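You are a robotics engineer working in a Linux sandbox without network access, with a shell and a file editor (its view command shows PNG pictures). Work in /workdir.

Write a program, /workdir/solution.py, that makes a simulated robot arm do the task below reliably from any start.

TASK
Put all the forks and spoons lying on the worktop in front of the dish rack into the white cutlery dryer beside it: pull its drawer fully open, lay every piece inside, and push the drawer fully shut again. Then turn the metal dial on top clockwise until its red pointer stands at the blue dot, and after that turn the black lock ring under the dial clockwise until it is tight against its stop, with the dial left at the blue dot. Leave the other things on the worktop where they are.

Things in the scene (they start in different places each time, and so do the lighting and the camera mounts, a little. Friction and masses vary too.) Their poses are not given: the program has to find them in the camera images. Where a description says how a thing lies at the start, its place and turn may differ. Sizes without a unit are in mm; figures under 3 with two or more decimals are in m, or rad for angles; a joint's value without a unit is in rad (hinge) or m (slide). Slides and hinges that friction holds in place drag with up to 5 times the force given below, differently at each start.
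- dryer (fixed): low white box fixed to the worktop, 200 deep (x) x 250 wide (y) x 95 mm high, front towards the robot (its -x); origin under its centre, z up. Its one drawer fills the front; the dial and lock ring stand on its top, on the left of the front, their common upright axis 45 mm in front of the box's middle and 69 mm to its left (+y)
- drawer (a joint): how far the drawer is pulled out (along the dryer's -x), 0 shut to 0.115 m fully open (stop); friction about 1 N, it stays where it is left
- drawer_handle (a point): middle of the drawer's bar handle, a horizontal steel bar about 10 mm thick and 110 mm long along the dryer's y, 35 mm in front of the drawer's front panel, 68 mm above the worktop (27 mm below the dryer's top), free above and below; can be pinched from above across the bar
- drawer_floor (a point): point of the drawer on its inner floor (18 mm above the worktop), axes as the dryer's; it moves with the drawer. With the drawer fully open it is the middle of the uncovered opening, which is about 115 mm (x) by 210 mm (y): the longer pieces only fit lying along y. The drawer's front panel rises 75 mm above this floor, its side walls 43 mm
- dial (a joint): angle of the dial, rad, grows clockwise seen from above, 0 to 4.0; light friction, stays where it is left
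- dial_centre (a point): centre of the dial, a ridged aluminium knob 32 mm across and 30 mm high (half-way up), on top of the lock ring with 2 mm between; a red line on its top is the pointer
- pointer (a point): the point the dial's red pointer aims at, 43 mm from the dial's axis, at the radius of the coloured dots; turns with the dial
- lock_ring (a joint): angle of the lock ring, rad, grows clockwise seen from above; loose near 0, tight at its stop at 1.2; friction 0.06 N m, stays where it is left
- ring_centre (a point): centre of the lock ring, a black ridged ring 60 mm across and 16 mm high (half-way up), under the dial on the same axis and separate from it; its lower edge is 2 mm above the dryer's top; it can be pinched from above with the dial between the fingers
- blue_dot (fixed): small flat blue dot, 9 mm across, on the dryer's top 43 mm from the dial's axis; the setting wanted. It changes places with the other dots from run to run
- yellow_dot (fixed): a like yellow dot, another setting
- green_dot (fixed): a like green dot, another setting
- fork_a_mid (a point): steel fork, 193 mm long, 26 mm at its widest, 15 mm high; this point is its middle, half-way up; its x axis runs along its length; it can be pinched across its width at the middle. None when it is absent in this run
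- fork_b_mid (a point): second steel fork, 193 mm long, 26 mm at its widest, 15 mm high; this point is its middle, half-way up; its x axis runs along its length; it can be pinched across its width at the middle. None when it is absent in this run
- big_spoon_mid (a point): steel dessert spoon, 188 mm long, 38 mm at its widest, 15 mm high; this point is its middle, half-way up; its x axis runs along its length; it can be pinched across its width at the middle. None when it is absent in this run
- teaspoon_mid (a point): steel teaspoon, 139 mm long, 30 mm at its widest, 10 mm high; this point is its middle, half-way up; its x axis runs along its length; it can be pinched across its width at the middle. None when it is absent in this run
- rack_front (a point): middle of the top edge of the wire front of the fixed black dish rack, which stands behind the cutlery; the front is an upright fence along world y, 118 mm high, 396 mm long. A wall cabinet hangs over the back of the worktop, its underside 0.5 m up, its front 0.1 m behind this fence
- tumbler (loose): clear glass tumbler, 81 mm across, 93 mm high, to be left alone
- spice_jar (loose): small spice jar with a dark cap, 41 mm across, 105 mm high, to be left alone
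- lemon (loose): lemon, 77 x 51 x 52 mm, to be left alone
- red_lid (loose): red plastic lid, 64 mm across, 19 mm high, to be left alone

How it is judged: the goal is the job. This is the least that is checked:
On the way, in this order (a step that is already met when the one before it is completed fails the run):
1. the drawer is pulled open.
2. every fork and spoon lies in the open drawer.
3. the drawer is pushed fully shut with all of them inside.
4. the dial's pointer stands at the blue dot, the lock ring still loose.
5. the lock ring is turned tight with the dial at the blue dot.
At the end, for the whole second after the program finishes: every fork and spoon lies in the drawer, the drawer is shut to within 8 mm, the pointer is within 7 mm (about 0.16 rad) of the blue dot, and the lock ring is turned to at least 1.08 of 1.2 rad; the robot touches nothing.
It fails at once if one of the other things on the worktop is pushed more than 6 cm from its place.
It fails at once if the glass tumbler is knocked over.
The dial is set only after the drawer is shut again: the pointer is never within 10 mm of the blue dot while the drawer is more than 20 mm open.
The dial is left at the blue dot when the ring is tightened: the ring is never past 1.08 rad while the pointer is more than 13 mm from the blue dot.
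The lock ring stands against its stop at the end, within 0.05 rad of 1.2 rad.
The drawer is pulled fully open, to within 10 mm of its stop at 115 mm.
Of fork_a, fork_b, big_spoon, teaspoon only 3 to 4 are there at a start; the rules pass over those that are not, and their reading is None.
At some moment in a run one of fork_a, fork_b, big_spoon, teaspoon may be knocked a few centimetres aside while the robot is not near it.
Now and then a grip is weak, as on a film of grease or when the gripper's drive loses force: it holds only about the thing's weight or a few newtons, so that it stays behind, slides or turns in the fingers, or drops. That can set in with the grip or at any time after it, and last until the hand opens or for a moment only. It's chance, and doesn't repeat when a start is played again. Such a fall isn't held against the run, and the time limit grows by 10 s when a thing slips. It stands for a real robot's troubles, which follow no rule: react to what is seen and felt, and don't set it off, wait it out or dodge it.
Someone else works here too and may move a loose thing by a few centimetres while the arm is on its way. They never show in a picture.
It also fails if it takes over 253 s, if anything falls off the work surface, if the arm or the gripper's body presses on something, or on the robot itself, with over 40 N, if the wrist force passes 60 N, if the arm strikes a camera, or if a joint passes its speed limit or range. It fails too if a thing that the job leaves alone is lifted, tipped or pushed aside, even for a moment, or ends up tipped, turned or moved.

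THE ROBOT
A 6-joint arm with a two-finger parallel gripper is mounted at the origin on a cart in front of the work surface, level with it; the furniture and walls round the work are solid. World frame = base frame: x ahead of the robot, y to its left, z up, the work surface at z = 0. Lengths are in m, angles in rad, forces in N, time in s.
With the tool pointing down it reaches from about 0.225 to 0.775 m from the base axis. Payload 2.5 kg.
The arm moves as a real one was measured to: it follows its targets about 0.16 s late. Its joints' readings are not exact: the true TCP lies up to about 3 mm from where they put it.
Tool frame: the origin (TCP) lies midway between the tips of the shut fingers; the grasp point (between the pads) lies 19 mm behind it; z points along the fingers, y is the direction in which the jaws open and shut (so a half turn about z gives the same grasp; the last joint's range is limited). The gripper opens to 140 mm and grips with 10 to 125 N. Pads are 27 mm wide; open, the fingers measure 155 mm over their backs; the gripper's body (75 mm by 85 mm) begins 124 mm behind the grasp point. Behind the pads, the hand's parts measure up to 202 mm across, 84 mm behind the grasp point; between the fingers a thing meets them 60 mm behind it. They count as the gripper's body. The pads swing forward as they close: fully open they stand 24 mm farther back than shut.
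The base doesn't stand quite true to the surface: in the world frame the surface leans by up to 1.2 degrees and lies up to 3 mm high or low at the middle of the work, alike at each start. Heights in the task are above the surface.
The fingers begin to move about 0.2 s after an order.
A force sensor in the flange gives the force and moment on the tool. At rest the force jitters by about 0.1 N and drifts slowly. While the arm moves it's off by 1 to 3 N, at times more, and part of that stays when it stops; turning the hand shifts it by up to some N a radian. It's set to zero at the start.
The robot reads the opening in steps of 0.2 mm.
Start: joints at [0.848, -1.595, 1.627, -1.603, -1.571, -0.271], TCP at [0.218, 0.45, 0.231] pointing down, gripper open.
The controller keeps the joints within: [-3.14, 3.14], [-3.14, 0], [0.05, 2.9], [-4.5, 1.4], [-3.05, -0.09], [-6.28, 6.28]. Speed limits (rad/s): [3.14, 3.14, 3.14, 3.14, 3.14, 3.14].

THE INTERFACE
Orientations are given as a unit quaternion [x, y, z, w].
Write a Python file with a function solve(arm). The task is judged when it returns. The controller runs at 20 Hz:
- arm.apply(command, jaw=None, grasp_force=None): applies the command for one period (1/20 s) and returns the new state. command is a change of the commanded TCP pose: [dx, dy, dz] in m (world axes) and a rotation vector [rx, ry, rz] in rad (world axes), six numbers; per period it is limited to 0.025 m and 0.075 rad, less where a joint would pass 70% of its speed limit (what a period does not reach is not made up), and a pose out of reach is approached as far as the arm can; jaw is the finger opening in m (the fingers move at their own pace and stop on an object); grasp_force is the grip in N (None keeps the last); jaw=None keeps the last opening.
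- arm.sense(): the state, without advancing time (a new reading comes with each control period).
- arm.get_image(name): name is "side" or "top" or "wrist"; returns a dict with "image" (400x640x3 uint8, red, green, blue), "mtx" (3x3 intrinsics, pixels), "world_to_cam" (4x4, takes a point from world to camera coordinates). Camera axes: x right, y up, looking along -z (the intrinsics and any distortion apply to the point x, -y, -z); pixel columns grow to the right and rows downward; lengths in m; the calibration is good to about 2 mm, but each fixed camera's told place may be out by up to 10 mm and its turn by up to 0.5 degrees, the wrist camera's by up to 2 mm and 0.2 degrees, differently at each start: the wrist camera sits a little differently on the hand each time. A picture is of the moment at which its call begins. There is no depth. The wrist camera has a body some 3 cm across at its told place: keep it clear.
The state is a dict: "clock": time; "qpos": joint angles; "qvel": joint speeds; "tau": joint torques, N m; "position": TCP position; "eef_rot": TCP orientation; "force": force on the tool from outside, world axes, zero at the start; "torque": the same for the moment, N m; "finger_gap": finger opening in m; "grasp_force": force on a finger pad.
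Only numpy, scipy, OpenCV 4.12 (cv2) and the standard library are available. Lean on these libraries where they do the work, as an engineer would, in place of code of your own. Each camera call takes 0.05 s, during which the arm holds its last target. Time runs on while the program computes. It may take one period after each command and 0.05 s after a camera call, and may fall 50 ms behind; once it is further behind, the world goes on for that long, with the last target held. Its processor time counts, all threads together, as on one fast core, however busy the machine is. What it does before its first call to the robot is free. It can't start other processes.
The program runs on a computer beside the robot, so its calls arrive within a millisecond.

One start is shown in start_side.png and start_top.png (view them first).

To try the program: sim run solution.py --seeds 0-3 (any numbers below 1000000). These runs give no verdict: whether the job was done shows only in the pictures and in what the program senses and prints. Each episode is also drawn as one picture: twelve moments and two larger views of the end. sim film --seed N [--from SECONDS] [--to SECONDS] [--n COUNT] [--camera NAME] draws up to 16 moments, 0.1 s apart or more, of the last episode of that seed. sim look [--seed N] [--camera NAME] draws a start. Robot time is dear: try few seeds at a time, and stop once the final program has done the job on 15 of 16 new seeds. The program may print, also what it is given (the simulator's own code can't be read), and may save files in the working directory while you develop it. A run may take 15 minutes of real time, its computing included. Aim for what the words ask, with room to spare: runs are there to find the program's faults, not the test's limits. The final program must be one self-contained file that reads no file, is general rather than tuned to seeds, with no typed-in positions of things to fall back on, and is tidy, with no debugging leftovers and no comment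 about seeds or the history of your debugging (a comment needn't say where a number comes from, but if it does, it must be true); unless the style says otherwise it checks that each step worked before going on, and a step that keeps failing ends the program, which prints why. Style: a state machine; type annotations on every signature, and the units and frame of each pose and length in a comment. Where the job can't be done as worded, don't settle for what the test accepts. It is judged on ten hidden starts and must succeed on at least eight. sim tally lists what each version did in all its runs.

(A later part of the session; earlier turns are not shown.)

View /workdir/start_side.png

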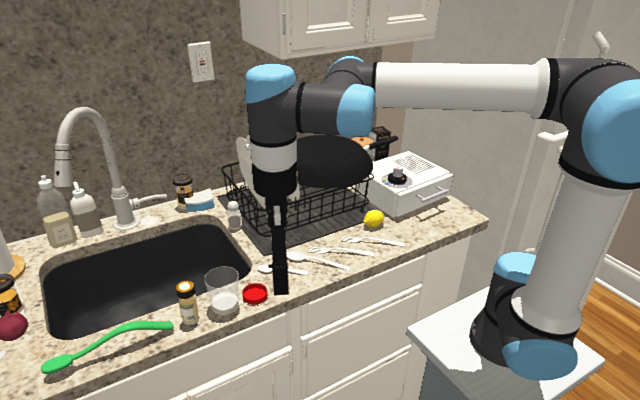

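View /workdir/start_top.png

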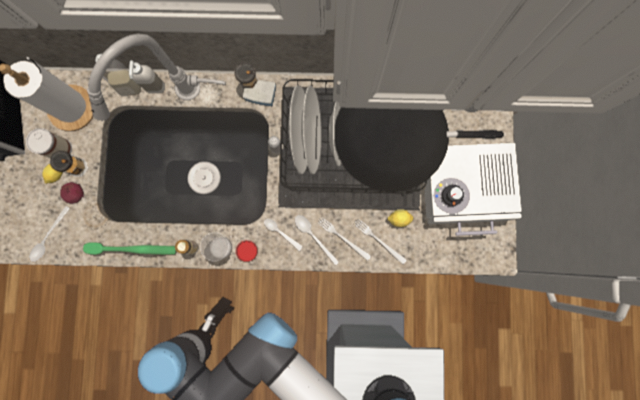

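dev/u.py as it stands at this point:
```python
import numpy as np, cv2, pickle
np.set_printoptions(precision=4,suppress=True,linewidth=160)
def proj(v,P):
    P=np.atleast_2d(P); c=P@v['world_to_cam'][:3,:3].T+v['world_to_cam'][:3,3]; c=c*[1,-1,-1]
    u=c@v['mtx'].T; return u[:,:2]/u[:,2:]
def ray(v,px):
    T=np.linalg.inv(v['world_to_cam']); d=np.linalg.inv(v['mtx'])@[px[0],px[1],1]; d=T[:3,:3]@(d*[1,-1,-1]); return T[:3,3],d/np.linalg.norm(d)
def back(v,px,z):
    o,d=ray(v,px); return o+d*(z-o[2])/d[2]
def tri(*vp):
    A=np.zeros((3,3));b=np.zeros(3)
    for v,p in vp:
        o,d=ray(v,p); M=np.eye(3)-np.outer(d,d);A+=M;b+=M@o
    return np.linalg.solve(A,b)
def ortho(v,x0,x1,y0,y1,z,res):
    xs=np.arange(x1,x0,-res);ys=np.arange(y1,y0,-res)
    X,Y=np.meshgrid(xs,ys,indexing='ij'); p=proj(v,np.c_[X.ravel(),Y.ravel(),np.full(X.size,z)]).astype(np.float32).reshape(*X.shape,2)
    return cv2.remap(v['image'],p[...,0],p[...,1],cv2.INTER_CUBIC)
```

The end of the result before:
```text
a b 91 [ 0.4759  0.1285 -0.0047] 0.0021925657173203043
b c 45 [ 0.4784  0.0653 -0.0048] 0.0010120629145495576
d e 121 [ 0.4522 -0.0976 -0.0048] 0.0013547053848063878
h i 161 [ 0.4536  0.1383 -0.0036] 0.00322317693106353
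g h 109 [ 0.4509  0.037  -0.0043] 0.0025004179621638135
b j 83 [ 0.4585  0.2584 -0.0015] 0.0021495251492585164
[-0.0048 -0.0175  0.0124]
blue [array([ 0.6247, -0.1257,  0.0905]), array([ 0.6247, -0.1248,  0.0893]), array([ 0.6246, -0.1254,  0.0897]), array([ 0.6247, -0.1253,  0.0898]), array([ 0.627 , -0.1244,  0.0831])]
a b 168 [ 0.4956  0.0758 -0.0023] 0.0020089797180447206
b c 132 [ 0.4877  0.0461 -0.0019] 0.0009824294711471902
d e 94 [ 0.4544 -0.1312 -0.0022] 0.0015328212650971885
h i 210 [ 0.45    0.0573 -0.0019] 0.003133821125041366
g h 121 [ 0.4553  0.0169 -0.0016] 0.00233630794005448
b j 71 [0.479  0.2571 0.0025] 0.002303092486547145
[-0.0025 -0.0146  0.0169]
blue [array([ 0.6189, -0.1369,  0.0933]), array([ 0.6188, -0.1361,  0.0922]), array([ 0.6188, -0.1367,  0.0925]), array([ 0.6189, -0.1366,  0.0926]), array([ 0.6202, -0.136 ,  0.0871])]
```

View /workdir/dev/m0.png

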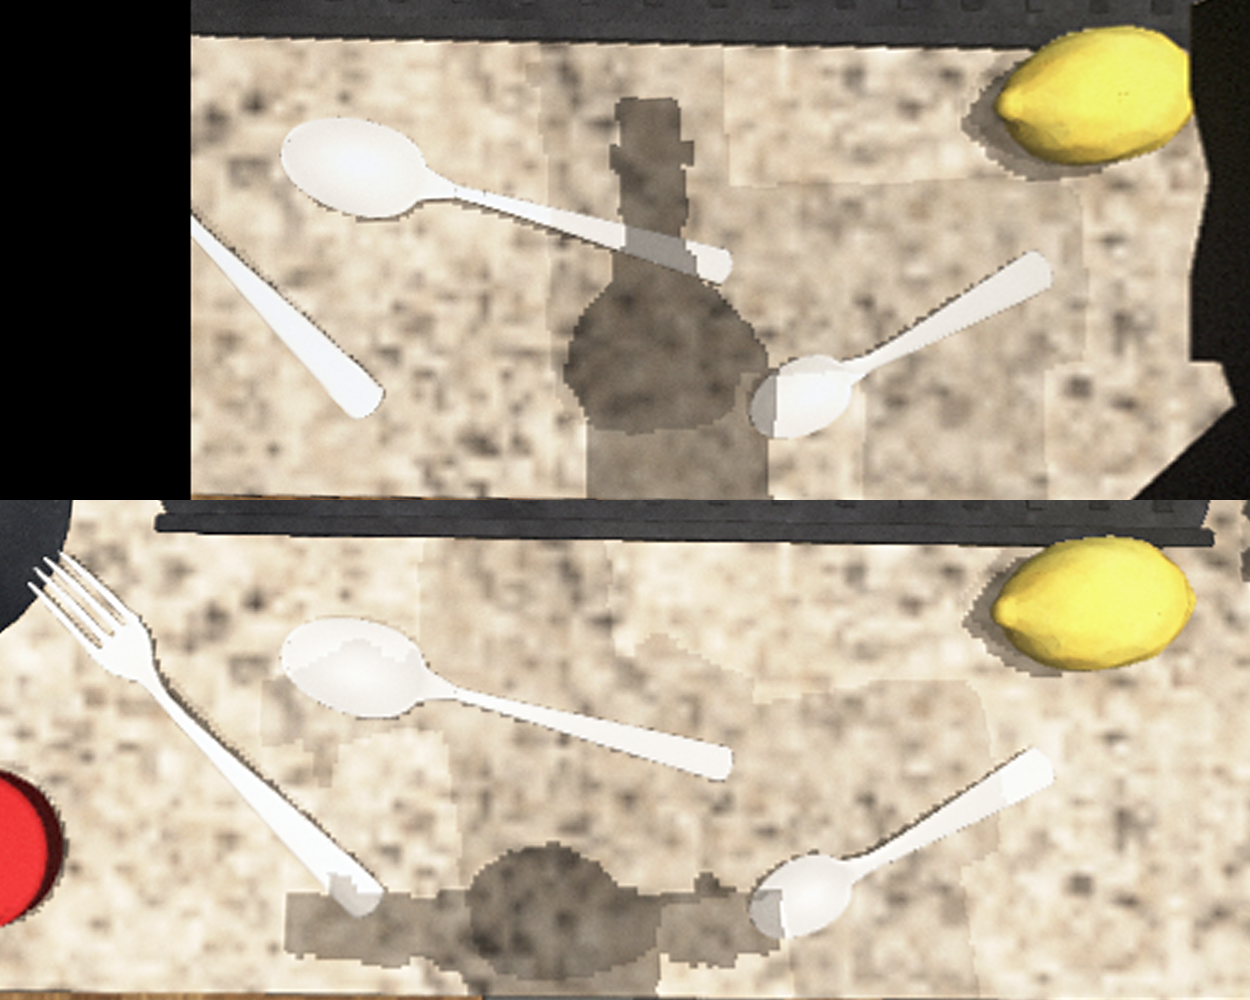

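```bash
cd /workdir/dev; cat > a2.py <<'E'
from u import *
import glob
fs=sorted(glob.glob('p1_*.pkl'))
for k,f in enumerate(fs):
    o=pickle.load(open(f,'rb')); V={v['tag']:v for v in o}
    for t in 'bh':
        im=ortho(V[t],.38,.56,-.1,.4,.004,.0005).astype(np.float32)+8
        c=np.log(im[...,0]/im[...,2]); m=((c<.115)&(im[...,1]>90)).astype(np.uint8)
        m=cv2.morphologyEx(m,cv2.MORPH_CLOSE,np.ones((3,3)))
        n,l,s,cc=cv2.connectedComponentsWithStats(m)
        for i in range(1,n):
            if s[i,4]>3000:
                P=np.argwhere(l==i)*.5; P=P-P.mean(0); u=np.linalg.svd(P,full_matrices=False)[2]; Q=P@u.T
                if Q[:,0].max()>-Q[:,0].min(): Q=-Q
                L=np.ptp(Q[:,0]); a=Q[:,0]-Q[:,0].min()
                print(k,t,round(L), [round(np.ptp(Q[abs(a-x)<1,1])) for x in np.linspace(1,L-1,25)])
    z=[.0898,.0925][k]
    for t in 'e':
        im=ortho(V[t],.42,.78,-.42,-.07,z,.0005); g=im.max(2)
        m=(g<80).astype(np.uint8); n,l,s,cc=cv2.connectedComponentsWithStats(m)
        for i in range(1,n):
            if s[i,4]>300: print(s[i], cv2.minAreaRect(np.argwhere(l==i)[:,::-1].astype(np.float32)))
        cv2.imwrite(f'm{k}.png',cv2.resize(im[...,::-1],None,fx=2,fy=2))
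E
python3 a2.py
```

View /workdir/dev/m1.png

```text
0 b 187 [9, 13, 13, 12, 11, 10, 11, 10, 9, 8, 8, 7, 6, 6, 5, 6, 11, 25, 33, 37, 37, 37, 33, 27, 14]
0 b 108 [2, 6, 6, 7, 7, 7, 8, 8, 10, 10, 11, 12, 12, 13, 13, 14, 14, 15, 15, 15, 17, 17, 16, 17, 13]
0 b 135 [12, 16, 15, 15, 14, 13, 12, 11, 11, 10, 9, 9, 8, 7, 7, 7, 9, 28, 26, 28, 29, 28, 25, 21, 11]
0 h 163 [3, 10, 23, 21, 11, 6, 5, 6, 6, 6, 7, 8, 9, 10, 11, 12, 13, 13, 14, 15, 16, 17, 17, 18, 14]
0 h 193 [10, 14, 14, 13, 12, 11, 11, 11, 9, 9, 8, 7, 7, 11, 14, 6, 10, 24, 34, 37, 39, 37, 33, 26, 12]
0 h 148 [5, 13, 16, 16, 15, 15, 13, 13, 12, 11, 10, 9, 8, 8, 7, 6, 8, 12, 24, 28, 29, 28, 25, 21, 11]
[    0     0   163   454 45956] ((81.0, 226.5), (453.0, 162.0), 90.0)
[  368     0   332   363 48900] ((537.6256713867188, 177.11187744140625), (321.7651672363281, 370.69744873046875), 3.012787342071533)
[ 541  130   28  235 1376] ((554.2967529296875, 246.98098754882812), (6.76185941696167, 235.31126403808594), 5.3430562019348145)
[ 134  249  128  135 7858] ((197.17916870117188, 314.7269592285156), (126.59748840332031, 133.31585693359375), 6.709837436676025)
[460 459  34  24 586] ((476.53851318359375, 469.6923522949219), (32.00096130371094, 21.582042694091797), 7.125016689300537)
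[  554   566   146   155 10366] ((626.5, 643.0), (154.0, 145.0), 90.0)
[ 375  677  156   44 5052] ((452.5, 698.5), (155.0, 43.0), -0.0)
1 b 197 [2, 20, 21, 22, 23, 24, 24, 20, 10, 6, 5, 6, 7, 8, 8, 9, 11, 12, 13, 14, 18, 16, 16, 18, 12]
1 b 195 [7, 20, 22, 23, 23, 24, 26, 17, 8, 6, 9, 5, 6, 7, 8, 9, 11, 12, 13, 14, 15, 16, 16, 17, 14]
1 b 115 [5, 9, 5, 9, 9, 7, 7, 8, 8, 9, 10, 10, 11, 11, 12, 13, 13, 14, 15, 24, 23, 21, 17, 17, 14]
1 b 81 [1, 4, 6, 9, 9, 10, 10, 10, 11, 11, 11, 12, 12, 12, 12, 13, 13, 13, 13, 14, 14, 14, 14, 15, 8]
1 h 195 [12, 20, 22, 22, 23, 25, 23, 17, 8, 6, 6, 6, 7, 7, 9, 10, 11, 12, 13, 14, 15, 16, 17, 17, 14]
1 h 196 [12, 21, 22, 22, 23, 24, 24, 17, 8, 5, 6, 6, 7, 8, 9, 10, 11, 12, 14, 15, 16, 16, 17, 18, 15]
1 h 156 [3, 8, 12, 12, 11, 7, 6, 6, 7, 7, 8, 8, 9, 9, 11, 11, 12, 12, 12, 13, 14, 14, 15, 15, 12]
1 h 113 [4, 13, 22, 16, 10, 8, 7, 7, 8, 9, 9, 10, 11, 11, 12, 13, 13, 13, 15, 22, 21, 16, 17, 17, 13]
[    0     0   163   454 46516] ((81.0, 226.5), (453.0, 162.0), 90.0)
[  379     0   321   396 56532] ((539.0, 197.5), (395.0, 320.0), 90.0)
[ 535  147   15  236 1537] ((542.1790161132812, 264.4885559082031), (7.24537992477417, 235.3142547607422), 2.0454084873199463)
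[ 557  148   15  236 1577] ((563.7008666992188, 265.4733581542969), (7.629096984863281, 235.30267333984375), 1.9091525077819824)
[ 148  289  129  134 8263] ((211.94061279296875, 355.12847900390625), (127.50772857666016, 132.71104431152344), 3.012787342071533)
[590 325  14 135 442] ((597.0465698242188, 392.033203125), (11.200708389282227, 134.18638610839844), 1.818302869796753)
[626 355  34  35 371] ((641.2000732421875, 372.4000244140625), (33.20000457763672, 24.800003051757812), 36.869895935058594)
[ 474  481   41   40 1361] ((494.0, 500.5), (38.000038146972656, 39.051212310791016), 3.012787342071533)
[ 515  535  185  186 9747] ((607.0, 627.5), (185.0, 184.0), 90.0)
[247 664  43  29 586] ((268.0233459472656, 678.1265258789062), (43.352909088134766, 26.198881149291992), 3.5763344764709473)
[ 379  676  159   45 5199] ((458.0, 698.0), (158.0, 44.0), 0.0)
```

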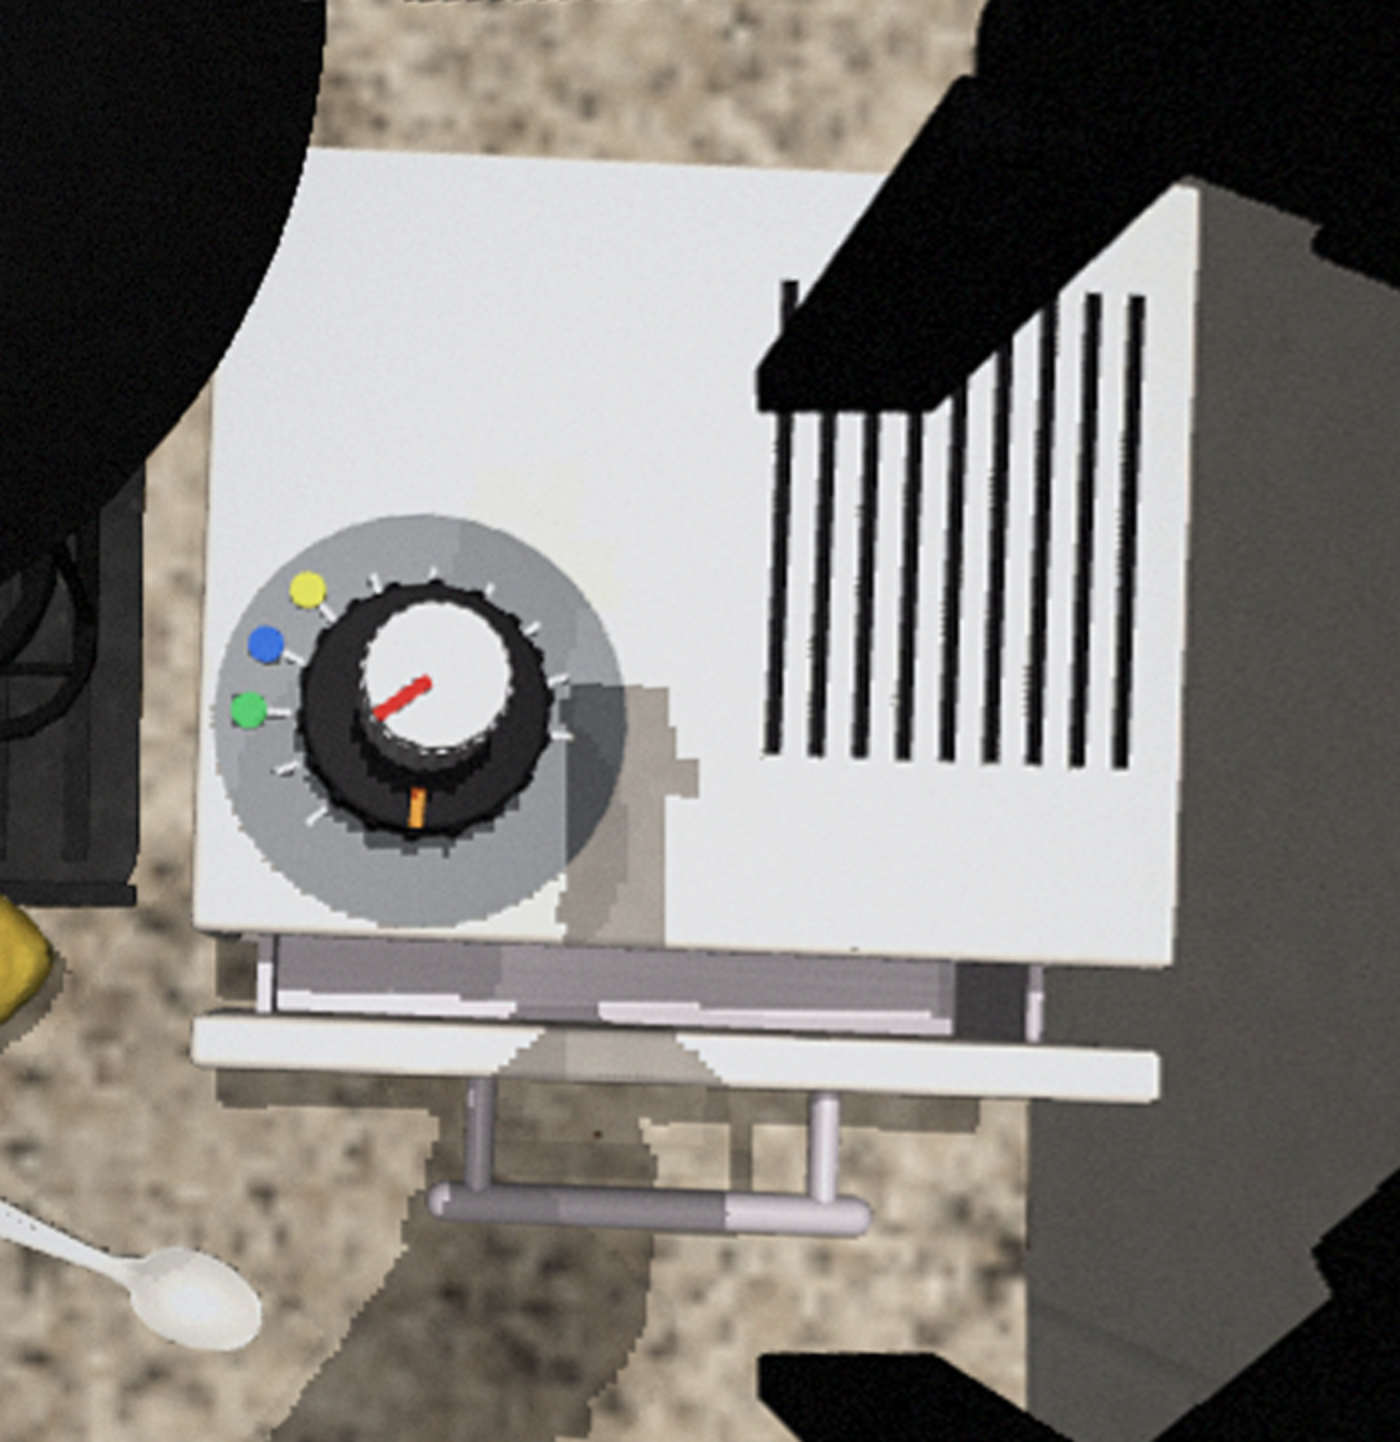

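```bash
cd /workdir/dev; cat > a3.py <<'E'
from u import *
import glob
from scipy.spatial.transform import Rotation as R
o=pickle.load(open(sorted(glob.glob('p1_*.pkl'))[1],'rb')); V={v['tag']:v for v in o}
out=[]
for t in 'hj':
    v=V[t]; s=v['state']; Rm=R.from_quat(s['eef_rot']).as_matrix()
    print((np.linalg.inv(v['world_to_cam'])[:3,3]-s['position'])@Rm)
    Z,Y=np.meshgrid(np.arange(.01,-.14,-.00025),np.arange(-.11,.11,.00025),indexing='ij')
    P=np.c_[np.full(Z.size,.0135),Y.ravel(),Z.ravel()]@Rm.T+s['position']
    p=proj(v,P).astype(np.float32).reshape(*Z.shape,2)
    im=cv2.remap(v['image'],p[...,0],p[...,1],1); im=(255*(im/255.)**.4).astype(np.uint8)[...,::-1].copy()
    im[::40]=(0,255,0); im[:,::40]=(0,255,0); im[40]=(0,0,255); im[:,440]=(0,0,255)
    out.append(im)
cv2.imwrite('m.png',np.hstack(out))
E
python3 a3.py
```

View /workdir/dev/m.png

```text
[ 0.0763 -0.013  -0.2246]
[ 0.0763 -0.013  -0.2246]
```

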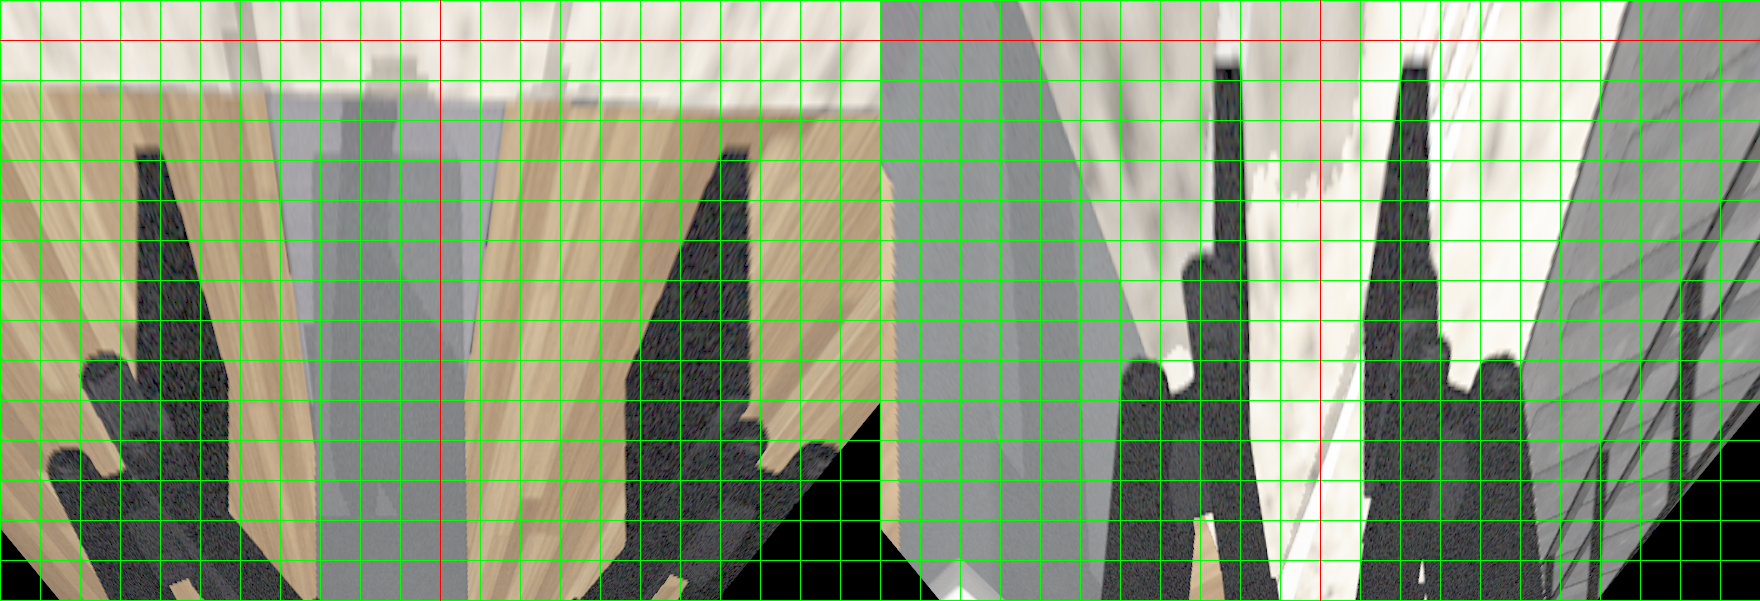

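```bash
cd /workdir/dev; cat > part1.py <<'E'
"""Load the cutlery into the dryer, shut its drawer, set the dial and tighten the lock ring.

Lengths are in m, angles in rad, forces in N, moments in N m and times in s.
Frames:
  world  robot base: x ahead, y left, z up.
  dryer  origin on the worktop under the box's centre, drawer towards -x, z up.
  piece  origin at the middle of a fork or spoon, x from handle to head, z up.
  tool   origin at the TCP, z along the fingers, jaws along y, wrist camera on the +x side.
The tool always points down. A "yaw" is the direction of a frame's x axis about world z.
"""
from __future__ import annotations

from dataclasses import dataclass, replace
from enum import Enum, auto
from functools import cached_property
from typing import Any, Callable, Sequence

import cv2
import numpy as np
from scipy.optimize import differential_evolution, least_squares
from scipy.spatial.transform import Rotation

Array = np.ndarray
Vector = Sequence[float] | np.ndarray

cv2.setNumThreads(1)

# The dryer [m, dryer frame].
BOX_HALF = (0.100, 0.125)
BOX_TOP = 0.095
DIAL_AXIS = (-0.045, 0.069)
DOT_RADIUS = 0.043
RING_TOP = 0.113
DIAL_TOP = 0.145
VENT_X = (-0.0504, 0.067)                       # front and back end of the vent slots
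VENT_Y = -0.0192 - 0.0109 * np.arange(9)        # centre lines of the vent slots
PANEL_X = (-0.112, -0.100)                      # outer and inner face of the shut front panel
PANEL_TOP = 0.093
HANDLE_X, HANDLE_Z, HANDLE_RADIUS = -0.147, 0.068, 0.005   # bar of the shut drawer
TRAVEL = 0.115
FLOOR_Z = 0.018
WALL_TOP = 0.061
OPENING_X = -BOX_HALF[0] - TRAVEL / 2           # middle of the uncovered opening
OPENING_HALF = (0.0575, 0.105)
RING_STOP = 1.2                                 # [rad] clockwise from the dryer's front

# Colours as OpenCV HSV ranges (hue 0 to 180; a negative hue wraps round).
BLUE = ((98, 110, 60), (125, 255, 255))
GREEN = ((50, 70, 60), (85, 255, 255))
YELLOW = ((22, 80, 70), (38, 255, 255))
RED = ((-8, 120, 60), (6, 255, 255))
ORANGE = ((7, 120, 70), (24, 255, 255))


class StepFailed(Exception):
    """A step did not have the effect it should; the message says what was found instead."""


def wrap(angle: float, period: float = 2 * np.pi) -> float:
    """The angle [rad] brought within half a period of zero."""
    return (angle + period / 2) % period - period / 2


def heading(yaw: float) -> Array:
    """Horizontal unit vector [world] at a yaw [rad]."""
    return np.array([np.cos(yaw), np.sin(yaw), 0.0])


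def up(height: float) -> Array:
    """Upward offset [m, world]."""
    return np.array([0.0, 0.0, height])


def at_height(point: Vector, z: float) -> Array:
    """The point [m, world] moved vertically to the height z [m, world]."""
    return np.array([point[0], point[1], z])


@dataclass(frozen=True)
class Frame:
    """An upright frame."""

    origin: Array   # [m, world]
    yaw: float      # [rad, world]

    @cached_property
    def axes(self) -> Array:
        return Rotation.from_euler("z", self.yaw).as_matrix()

    def world(self, points: Vector) -> Array:
        """Points [m, this frame] in the world frame."""
        return np.asarray(points) @ self.axes.T + self.origin

    def local(self, points: Vector) -> Array:
        """Points [m, world] in this frame."""
        return (np.asarray(points) - self.origin) @ self.axes


# ---------------------------------------------------------------------------- pictures

class View:
    """One calibrated picture."""

    def __init__(self, shot: dict[str, Any]) -> None:
        self.image = np.asarray(shot["image"])
        world_to_cam = np.asarray(shot["world_to_cam"])
        self.matrix = np.asarray(shot["mtx"]) @ np.diag([1.0, -1.0, -1.0]) @ world_to_cam[:3]
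        self.centre = np.linalg.inv(world_to_cam)[:3, 3]    # [m, world]

    def project(self, points: Array) -> Array:
        """Pixels (column, row) of points [m, world]."""
        scaled = points @ self.matrix[:, :3].T + self.matrix[:, 3]
        return scaled[..., :2] / scaled[..., 2:]

    def sample(self, picture: Array, points: Array) -> Array:
        """Values of a per-pixel map at a 2-D array of points [m, world]."""
        return cv2.remap(picture, self.project(points).astype(np.float32), None,
                         cv2.INTER_LINEAR, borderMode=cv2.BORDER_REPLICATE)

    @cached_property
    def logs(self) -> Array:
        """Logarithm of the colours, in which a shadow is about a constant offset."""
        return np.log(cv2.GaussianBlur(self.image.astype(np.float32), (0, 0), 0.7) + 20.0)

    @cached_property
    def steel(self) -> Array:
        """High where a pixel is bright and neutral, unlike the warm stone or the dark mat."""
        warmth = np.clip(self.logs[..., 0] - self.logs[..., 2], 0.0, 0.3)
        return self.logs[..., 1] - 5.0 * warmth


def plane_grid(frame: Frame, x: Vector, y: Vector, z: float, step: float) -> Array:
    """Points [m, world] of a level grid, rows along x; ranges, z and step [m] are in `frame`."""
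    xs, ys = np.meshgrid(np.arange(*x, step), np.arange(*y, step), indexing="ij")
    return frame.world(np.dstack([xs, ys, np.full_like(xs, z)]))


def colour_patch(view: View, grid: Array, colour: tuple[tuple, tuple], least: int) -> Array:
    """Grid points [m, world] of the largest patch of a colour, of at least `least` points."""
    hsv = cv2.cvtColor(view.sample(view.image, grid), cv2.COLOR_RGB2HSV).astype(np.int16)
    hsv[..., 0] -= 180 * (hsv[..., 0] > 160).astype(np.int16)
    count, labels, stats, _ = cv2.connectedComponentsWithStats(cv2.inRange(hsv, *colour))
    if count < 2 or stats[1:, cv2.CC_STAT_AREA].max() < least:
        raise StepFailed("a coloured mark on the dryer is not to be seen")
    return grid[labels == 1 + np.argmax(stats[1:, cv2.CC_STAT_AREA])]


def maximise(score: Callable[[Array], Array], start: Vector, reach: Vector,
             rounds: int = 40) -> tuple[Array, float]:
    """Best parameters within `reach` of `start`, and their score; `score` rates rows at once."""
    start, reach = np.asarray(start), np.asarray(reach)
    best = differential_evolution(
        lambda unit: -score(start + unit.T * reach), [(-1.0, 1.0)] * len(start),
        x0=np.zeros(len(start)), maxiter=rounds, popsize=16, tol=1e-3, recombination=0.9,
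        polish=False, vectorized=True, updating="deferred", rng=0)
    return start + best.x * reach, -float(best.fun)


def posed(poses: Array, points: Array) -> Array:
    """Body points [m] in the world, per row (x, y, z [m], yaw, rise of the x axis [rad])."""
    turns = Rotation.from_euler("ZY", poses[:, 3:5] * [1.0, -1.0]).as_matrix()
    return points @ turns.transpose(0, 2, 1) + poses[:, None, :3]


# ---------------------------------------------------------------------------- seeing the dryer

def spot_dryer(top: View) -> Frame:
    """Rough pose of the dryer: the best match of its top within the arm's reach."""
    step = 0.003
    grid = plane_grid(Frame(np.zeros(3), 0.0), (0.2, 0.95), (-0.8, 0.8), BOX_TOP, step)
    grey = top.sample(top.image, grid).min(axis=2).astype(np.float32)
    best = (0.0, np.zeros(3), 0.0)
    for yaw in np.radians(np.arange(-20, 21, 4)):
        patch = plane_grid(Frame(np.zeros(3), -yaw), (-0.09, 0.09), (-0.117, 0.117), 0.0, step)
        from_dial = np.linalg.norm(patch[..., :2] - DIAL_AXIS, axis=2)
        vent = ((patch[..., 0] > VENT_X[0]) & (patch[..., 0] < VENT_X[1])
                & (patch[..., 1] > VENT_Y[-1]) & (patch[..., 1] < VENT_Y[0]))
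        look = np.select([from_dial < 0.016, from_dial < 0.032, from_dial < 0.051, vent],
                         [0.5, 0.1, 0.65, 0.7], 1.0).astype(np.float32)
        match = cv2.matchTemplate(grey, look, cv2.TM_CCOEFF_NORMED)
        _, score, _, (column, row) = cv2.minMaxLoc(match)
        if score > best[0]:
            best = (score, grid[row, column] + [0.09, 0.117, -BOX_TOP], yaw)
    if best[0] < 0.5:
        raise StepFailed("the top camera does not show the dryer")
    return Frame(best[1], best[2])


def dial_grid(dryer: Frame, radius: float, z: float) -> Array:
    """Fine grid [m, world] round the dial's axis; radius and height z [m] in the dryer frame."""
    x, y = DIAL_AXIS
    return plane_grid(dryer, (x - radius, x + radius), (y - radius, y + radius), z, 0.0004)


def measure_dryer(views: Sequence[View], rough: Frame) -> Frame:
    """Exact pose of the dryer from its dots and vent slots in two wrist views."""
    grid = dial_grid(rough, 0.068, BOX_TOP)
    dots = []
    for colour in (BLUE, GREEN, YELLOW):
        pixels = [v.project(colour_patch(v, grid, colour, 100).mean(axis=0)) for v in views]
        point = cv2.triangulatePoints(views[0].matrix, views[1].matrix, *pixels)[:, 0]
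        dots.append(point[:3] / point[3])
    dots = np.array(dots)
    axis = least_squares(lambda c: np.linalg.norm(dots[:, :2] - c, axis=1) - DOT_RADIUS,
                         rough.world([*DIAL_AXIS, 0.0])[:2]).x
    axis = at_height(axis, dots[:, 2].mean() - BOX_TOP)

    xs, ys = np.meshgrid(np.linspace(VENT_X[0] + 0.002, VENT_X[1] - 0.002, 8), VENT_Y)
    slots = np.column_stack([xs.ravel() - DIAL_AXIS[0], ys.ravel() - DIAL_AXIS[1],
                             np.full(xs.size, BOX_TOP)])
    beside = np.array([0.0, (VENT_Y[0] - VENT_Y[1]) / 2, 0.0])

    def darkness(turns: Array) -> Array:
        poses = np.column_stack([np.tile(axis, (len(turns), 1)), turns[:, 0], 0 * turns[:, 0]])
        total = 0.0
        for view in views:
            left, on, right = (view.sample(view.logs[..., 1], posed(poses, slots + side * beside))
                               for side in (1, 0, -1))
            total = total + np.mean(np.minimum(left, right) - on, axis=1)
        return total / len(views)

    turns = rough.yaw + np.arange(-0.2, 0.2, 0.002)[:, None]
    contrast = darkness(turns)
    if contrast.max() < 0.4 or abs(axis[2]) > 0.02:
        raise StepFailed("the dryer's dots and vent slots do not fit its known shape")
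    yaw = float(turns[contrast > 0.8 * contrast.max()].mean())
    return Frame(Frame(axis, yaw).world([-DIAL_AXIS[0], -DIAL_AXIS[1], 0.0]), yaw)


def measure_drawer(view: View, dryer: Frame) -> float:
    """How far [m] the drawer is out, from the edges of its handle and its front panel."""
    openings = np.arange(-0.008, TRAVEL + 0.01, 0.0005)

    def band(x: float, z: float, half_length: float) -> Array:
        xs, ys = np.meshgrid(x - openings, np.linspace(-half_length, half_length, 40),
                             indexing="ij")
        return view.sample(view.steel, dryer.world(np.dstack([xs, ys, np.full_like(xs, z)])))

    def edge(x: float, inward: float, z: float, half_length: float) -> Array:
        step = band(x + 0.002 * inward, z, half_length) - band(x - 0.002 * inward, z, half_length)
        return np.tanh(step / 0.6).mean(axis=1)

    score = (edge(HANDLE_X - HANDLE_RADIUS, 1, HANDLE_Z, 0.035)
             + edge(HANDLE_X + HANDLE_RADIUS, -1, HANDLE_Z, 0.035)
             + edge(PANEL_X[0], 1, PANEL_TOP, 0.09)) / 3
    if score.max() < 0.45:
        raise StepFailed("the drawer's handle is not to be seen")
    peak = (score > score.max() - 0.1) & (abs(openings - openings[score.argmax()]) < 0.004)
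    return float(openings[peak].mean())


def bearing(dryer: Frame, points: Array) -> float:
    """Angle [rad], clockwise from the dryer's front, of a mark [m, world] about the dial's axis."""
    x, y = dryer.local(points.mean(axis=0))[:2] - DIAL_AXIS
    return float(np.arctan2(y, -x))


def dial_to_go(view: View, dryer: Frame) -> float:
    """Clockwise turn [rad] that brings the red pointer to the blue dot."""
    blue = bearing(dryer, colour_patch(view, dial_grid(dryer, 0.052, BOX_TOP), BLUE, 100))
    line = colour_patch(view, dial_grid(dryer, 0.019, DIAL_TOP), RED, 80)
    dx, dy = cv2.fitLine(dryer.local(line)[:, :2].astype(np.float32), cv2.DIST_L2, 0, 0, 0)[:2, 0]
    side = bearing(dryer, line)
    pointer = side + wrap(np.arctan2(dy, -dx) - side, np.pi)
    return blue % (2 * np.pi) - (wrap(pointer - 2.5) + 2.5)


def ring_angle(view: View, dryer: Frame) -> float:
    """Angle [rad, clockwise] of the lock ring, from its orange mark."""
    return bearing(dryer, colour_patch(view, dial_grid(dryer, 0.030, RING_TOP), ORANGE, 40))


# ---------------------------------------------------------------------------- seeing the cutlery

@dataclass(frozen=True)
class Shape:
    """Plan of a kind of cutlery."""

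    name: str
    length: float                   # [m]
    stations: tuple[float, ...]     # shares of the length, from the handle's end
    widths: tuple[float, ...]       # [mm] at the stations

    @cached_property
    def outline(self) -> tuple[Array, Array]:
        """Points of the outline [m, piece frame] and its outward normals."""
        share = np.linspace(0.03, 0.97, 28)
        x = (share - 0.5) * self.length
        y = np.interp(share, self.stations, self.widths) / 2000
        slope = np.gradient(y, x)
        side = np.column_stack([x, y, 0 * x])
        normal = np.column_stack([-slope, 1 + 0 * x, 0 * x]) / np.hypot(slope, 1)[:, None]
        ends = np.array([[end * self.length / 2, across, 0.0]
                         for end in (-1, 1) for across in (-0.003, 0.0, 0.003)])
        mirror = [1.0, -1.0, 1.0]
        return (np.vstack([side, side * mirror, ends]),
                np.vstack([normal, normal * mirror, np.sign(ends) * [1.0, 0.0, 0.0]]))


SHAPES = (
    Shape("fork", 0.193, (0, 0.04, 0.5, 0.62, 0.67, 0.71, 0.77, 1), (15, 17, 7.5, 5.5, 8, 18, 25, 20)),
    Shape("dessert spoon", 0.188, (0, 0.04, 0.58, 0.64, 0.67, 0.71, 0.75, 0.82, 0.92, 0.96, 1),
          (12, 13.5, 5.5, 6.5, 11, 25, 33, 38, 33, 26, 8)),
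    Shape("teaspoon", 0.139, (0, 0.04, 0.58, 0.66, 0.71, 0.76, 0.83, 0.92, 0.96, 1),
          (13, 15.5, 7, 8, 18, 26, 29.5, 25, 20, 7)),
)


@dataclass(frozen=True)
class Piece:
    """A fork or spoon as seen."""

    shape: Shape
    middle: Array       # [m, world]
    yaw: float          # [rad, world] from handle to head
    rise: float = 0.0   # [rad] of the head above the level
    score: float = 0.0  # how well the outline fits the pictures, 1 at best

    @property
    def pose(self) -> Array:
        return np.array([*self.middle, self.yaw, self.rise])

    def spine(self, count: int = 15) -> Array:
        """Points [m, world] along the piece from the handle's end to the head's."""
        along = np.outer(np.linspace(-0.5, 0.5, count), [self.shape.length, 0.0, 0.0])
        return posed(self.pose[None], along)[0]


def outline_fit(views: Sequence[View], poses: Array, points: Array, normals: Array) -> Array:
    """Per pose, how much more like steel the inside of an outline [m] is than its outside."""
    inside, outside = posed(poses, points - 0.0015 * normals), posed(poses, points + 0.002 * normals)
    steps = [view.sample(view.steel, inside) - view.sample(view.steel, outside) for view in views]
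    return np.tanh(np.hstack(steps) / 0.35).mean(axis=1)


def refine(views: Sequence[View], piece: Piece, reach: Vector, rounds: int = 30) -> Piece:
    """The best fit near a guess; `reach` is (x, y, z [m, world], yaw, rise [rad])."""
    pose, score = maximise(lambda poses: outline_fit(views, poses, *piece.shape.outline),
                           piece.pose, reach, rounds)
    return Piece(piece.shape, pose[:3], pose[3], pose[4], score)


def find_pieces(view: View, grid: Array, shapes: Sequence[Shape] = SHAPES,
                least: float = 0.55) -> list[Piece]:
    """The pieces that lie about level on a grid [m, world], the best fits first."""
    along, across = grid[1, 0] - grid[0, 0], grid[0, 1] - grid[0, 0]
    step, grid_yaw = np.linalg.norm(along), np.arctan2(along[1], along[0])
    steel = cv2.GaussianBlur(view.sample(view.steel, grid), (0, 0), 0.6)
    slopes = np.array(np.gradient(steel))
    slopes /= np.sqrt((slopes ** 2).sum(axis=0) + 0.15 ** 2)
    border = int(0.1 / step) + 1
    slopes = np.pad(slopes, ((0, 0), (border, border), (border, border)))
    rows, columns = steel.shape
    turns = np.radians(np.arange(0, 360, 3))
    guesses = []
    for shape in shapes:
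        points, normals = (part[::2] for part in shape.outline)
        best, best_turn = np.zeros_like(steel), np.zeros_like(steel)
        for turn in turns:
            axes = Frame(np.zeros(3), turn).axes[:2].T
            total = np.zeros_like(steel)
            for (row, column), normal in zip(np.rint(points @ axes / step).astype(int) + border,
                                             normals @ axes / -len(points)):
                for slope, weight in zip(slopes, normal):
                    total = cv2.scaleAdd(slope[row:row + rows, column:column + columns], weight, total)
            best_turn[total > best] = turn
            best = np.maximum(best, total)
        peaks = (best > 0.7 * least) & (best == cv2.dilate(best, np.ones((15, 15))))
        guesses += [Piece(shape, grid[row, column], grid_yaw + best_turn[row, column], 0.0,
                          best[row, column]) for row, column in np.argwhere(peaks)]
    found: list[Piece] = []
    for guess in sorted(guesses, key=lambda piece: -piece.score)[:16]:
        if not any(coincide(guess, piece) for piece in found):
            piece = refine([view], guess, (0.006, 0.006, 0.008, 0.06, 0.0), 20)
            if piece.score > least:
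                found.append(piece)
    return found


def coincide(one: Piece, other: Piece) -> bool:
    """Whether two fits are of the same thing."""
    gaps = np.linalg.norm(one.spine()[:, None, :2] - other.spine(60)[None, :, :2], axis=2)
    return bool(np.mean(gaps.min(axis=1) < 0.006) > 0.4)
E
cat > t1.py <<'E'
from part1 import *
import pickle,glob,time
np.set_printoptions(precision=4,suppress=True,linewidth=160)
for f in sorted(glob.glob('p1_*.pkl')):
    o=pickle.load(open(f,'rb')); V={v['tag']:View(v) for v in o}
    t=time.time(); r=spot_dryer(V['t']); print(r,time.time()-t)
    d=measure_dryer([V['d'],V['e']],r); print(d,time.time()-t)
    print([measure_drawer(V[k],d) for k in 'defg'],[dial_to_go(V[k],d) for k in 'def'],[ring_angle(V[k],d) for k in 'def'])
    for k in 'hib':
        t=time.time(); ps=find_pieces(V[k],plane_grid(Frame(np.zeros(3),0),(.37,.6),(-.3,.42),.004,.002),least=.45); print(k,time.time()-t)
        for p in ps: print('  ',p.shape.name,p.pose,round(p.score,2))
E
python3 t1.py
```

```text
Frame(origin=array([0.821, 0.349, 0.   ]), yaw=np.float64(0.0)) 0.03888726234436035
Traceback (most recent call last):
  File "/workdir/dev/t1.py", line 7, in <module>
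    d=measure_dryer([V['d'],V['e']],r); print(d,time.time()-t)
  File "/workdir/dev/part1.py", line 200, in measure_dryer
    pixels = [v.project(colour_patch(v, grid, colour, 100).mean(axis=0)) for v in views]
                        ~~~~~~~~~~~~^^^^^^^^^^^^^^^^^^^^^^
  File "/workdir/dev/part1.py", line 144, in colour_patch
    raise StepFailed("a coloured mark on the dryer is not to be seen")
part1.StepFailed: a coloured mark on the dryer is not to be seen
```

```bash
cd /workdir/dev; python3 - <<'E'
s=open('part1.py').read()
a=s.index('    step = 0.003\n'); b=s.index('def dial_grid')
s=s[:a]+'''    step, half = 0.003, (0.111, 0.135)
    grid = plane_grid(Frame(np.zeros(3), 0.0), (0.2, 0.95), (-0.8, 0.8), BOX_TOP, step)
    grey = top.sample(top.image, grid).min(axis=2).astype(np.float32)
    grey /= np.percentile(grey, 99)
    fits = []
    for yaw in np.radians(np.arange(-21, 22, 3)):
        patch = plane_grid(Frame(np.zeros(3), -yaw), (-half[0], half[0]), (-half[1], half[1]), 0, step)
        x, y = patch[..., 0], patch[..., 1]
        from_dial = np.hypot(x - DIAL_AXIS[0], y - DIAL_AXIS[1])
        vent = (x > VENT_X[0]) & (x < VENT_X[1]) & (y > VENT_Y[-1]) & (y < VENT_Y[0])
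        beyond = (abs(x) > BOX_HALF[0]) | (abs(y) > BOX_HALF[1])
        look = np.select([from_dial < 0.032, from_dial < 0.051, vent, beyond],
                         [0.2, 0.65, 0.7, 0.55], 1.0).astype(np.float32)
        error, _, (column, row), _ = cv2.minMaxLoc(cv2.matchTemplate(grey, look, cv2.TM_SQDIFF))
        fits.append((np.sqrt(error / look.size), yaw, grid[row, column] + [*half, -BOX_TOP]))
    error, yaw, origin = min(fits)
    print(error)
    if error > 0.35:
        raise StepFailed("the top camera does not show the dryer")
    return Frame(origin, yaw)


'''+s[b:]
open('part1.py','w').write(s)
E
python3 t1.py
```

```text
0.2643344099762363
Frame(origin=array([ 0.626, -0.242,  0.   ]), yaw=np.float64(-0.3665191429188092)) 0.0447690486907959
Traceback (most recent call last):
  File "/workdir/dev/t1.py", line 7, in <module>
    d=measure_dryer([V['d'],V['e']],r); print(d,time.time()-t)
  File "/workdir/dev/part1.py", line 227, in measure_dryer
    raise StepFailed("the dryer's dots and vent slots do not fit its known shape")
part1.StepFailed: the dryer's dots and vent slots do not fit its known shape
```

```bash
cd /workdir/dev; python3 -c "
from part1 import *
import pickle,glob
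out=[]
for f in sorted(glob.glob('p1_*.pkl')):
    v=View(pickle.load(open(f,'rb'))[0]); g=plane_grid(Frame(np.zeros(3), 0.0), (0.3, 0.95), (-0.8, 0.8), BOX_TOP, .002)
    s=v.sample(v.steel,g); s=np.exp(s-np.percentile(s,99)); out.append(np.hstack([np.clip(s*255,0,255),v.sample(v.image,g).min(2)])[::-1,::-1])
cv2.imwrite('m.png',np.vstack(out))"
```

View /workdir/dev/m.png

```text
[ WARN:0@0.343] global loadsave.cpp:1063 imwrite_ Unsupported depth image for selected encoder is fallbacked to CV_8U.
```

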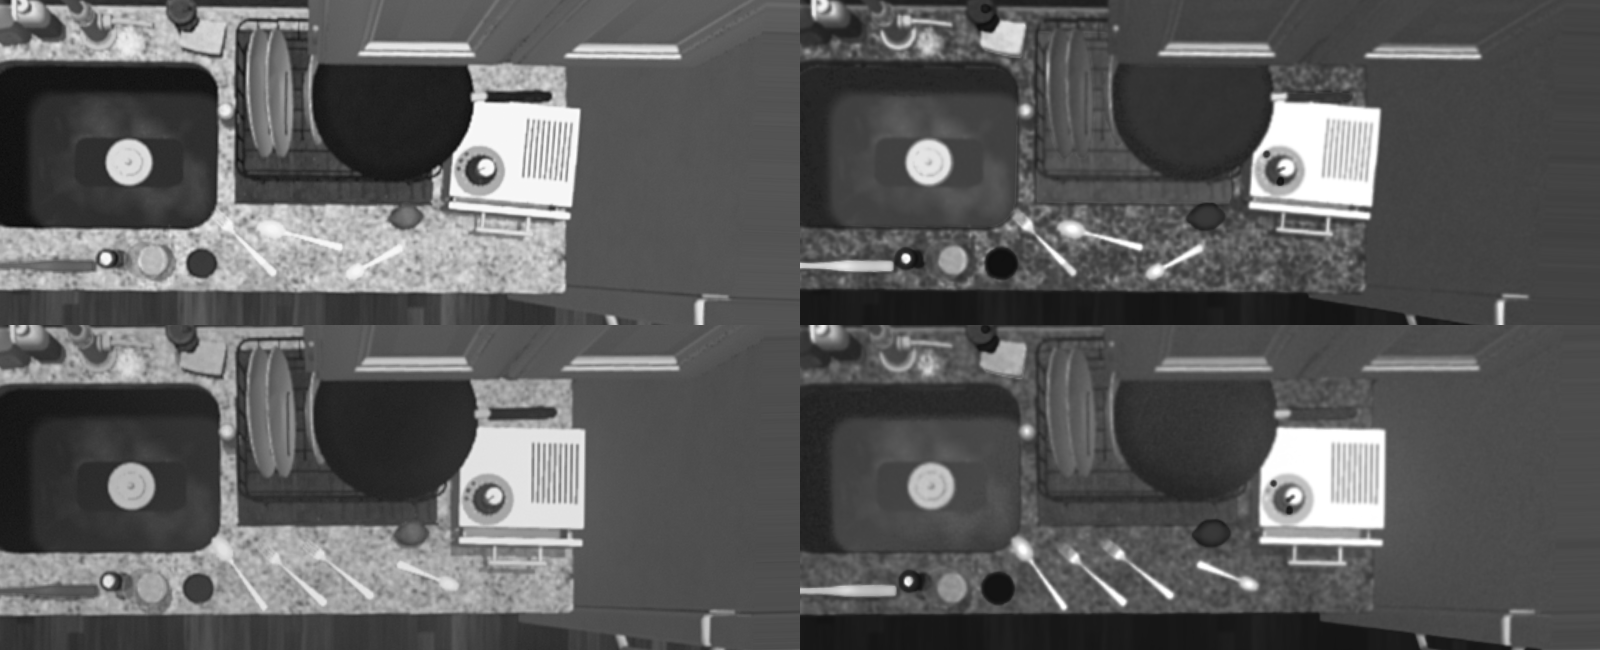

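```bash
cd /workdir/dev; python3 - <<'E'
s=open('part1.py').read()
s=s.replace('''    grey = top.sample(top.image, grid).min(axis=2).astype(np.float32)
    grey /= np.percentile(grey, 99)
''','''    steel = top.sample(top.steel, grid)
    grey = np.exp(np.minimum(steel - np.percentile(steel, 98), 0.0)).astype(np.float32)
''').replace("[0.2, 0.65, 0.7, 0.55]","[0.35, 0.7, 0.75, 0.35]")
open('part1.py','w').write(s)
E
python3 t1.py
```

```text
0.23505828202945359
Frame(origin=array([ 0.644, -0.233,  0.   ]), yaw=np.float64(-0.10471975511965978)) 0.044280052185058594
Frame(origin=array([ 0.6588, -0.2412, -0.0052]), yaw=-0.0917197551196596) 0.07357478141784668
[0.014250000000000018, 0.014250000000000018, 0.014250000000000018, 0.013000000000000017] [np.float32(0.46135068), np.float32(0.44417894), np.float32(0.4366398)] [0.030831487416812048, 0.07758351125332422, 0.10112072554132637]
h 0.2820305824279785
   dessert spoon [0.4902 0.1946 0.011  1.314  0.    ] 0.98
   teaspoon [ 0.4349  0.0374 -0.0001  2.0523  0.    ] 0.96
   teaspoon [ 0.4774  0.329  -0.0039  0.8214  0.    ] 0.72
   dessert spoon [0.4762 0.3145 0.0118 0.8083 0.    ] 0.78
   teaspoon [ 0.557  -0.2019  0.012   1.4086  0.    ] 0.65
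   teaspoon [ 0.4969 -0.267   0.0016  4.634   0.    ] 0.66
   dessert spoon [0.5086 0.3195 0.0106 4.6667 0.    ] 0.56
i 0.23646116256713867
   dessert spoon [ 0.4873  0.1973 -0.0015  1.3151  0.    ] 0.98
   teaspoon [ 0.4314  0.0355 -0.004   2.0687  0.    ] 0.94
   dessert spoon [0.4731 0.3191 0.0036 0.7996 0.    ] 0.82
   teaspoon [ 0.3801  0.2998 -0.0038  1.4942  0.    ] 0.55
b 0.23157048225402832
   dessert spoon [ 0.4886  0.197  -0.0002  1.3049  0.    ] 0.98
   teaspoon [ 0.4324  0.035  -0.004   2.0631  0.    ] 0.96
   teaspoon [0.4568 0.3006 0.0088 0.7961 0.    ] 0.71
   teaspoon [ 0.4802  0.3578 -0.004   4.7789  0.    ] 0.57
0.1787561341977551
Frame(origin=array([ 0.644, -0.248,  0.   ]), yaw=np.float64(0.0)) 0.038106441497802734
Frame(origin=array([ 0.643 , -0.246 , -0.0023]), yaw=-0.03299999999999986) 0.06405210494995117
[0.022750000000000024, 0.022500000000000027, 0.023000000000000027, 0.022750000000000024] [np.float32(1.0603113), np.float32(1.0497627), np.float32(1.0244584)] [0.0256845073758062, 0.07059916477196637, 0.09566000356355234]
h 0.25397491455078125
   teaspoon [ 0.4482 -0.0667  0.0053  4.3125  0.    ] 0.99
   fork [0.4646 0.1271 0.002  0.8743 0.    ] 0.91
   dessert spoon [ 0.4552  0.3428 -0.0022  0.6541  0.    ] 0.75
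   teaspoon [0.437  0.2035 0.007  0.8455 0.    ] 0.69
   teaspoon [ 0.5202 -0.2179  0.012   4.7225  0.    ] 0.61
i 0.22478628158569336
   teaspoon [ 0.446  -0.0616  0.0099  4.318   0.    ] 0.99
   fork [0.4627 0.1256 0.0006 0.8788 0.    ] 0.97
   dessert spoon [0.4574 0.3356 0.0051 0.6069 0.    ] 0.96
   fork [0.4536 0.2238 0.0051 0.8176 0.    ] 0.95
b 0.2633631229400635
   fork [0.4651 0.1255 0.0019 0.879  0.    ] 0.94
   fork [0.4557 0.2238 0.0049 0.8182 0.    ] 0.97
   fork [ 0.4121 -0.1738  0.0103  1.5712  0.    ] 0.67
   teaspoon [ 0.4467 -0.0639  0.0061  4.3227  0.    ] 0.76
   teaspoon [0.4402 0.3865 0.0118 1.5724 0.    ] 0.62
```

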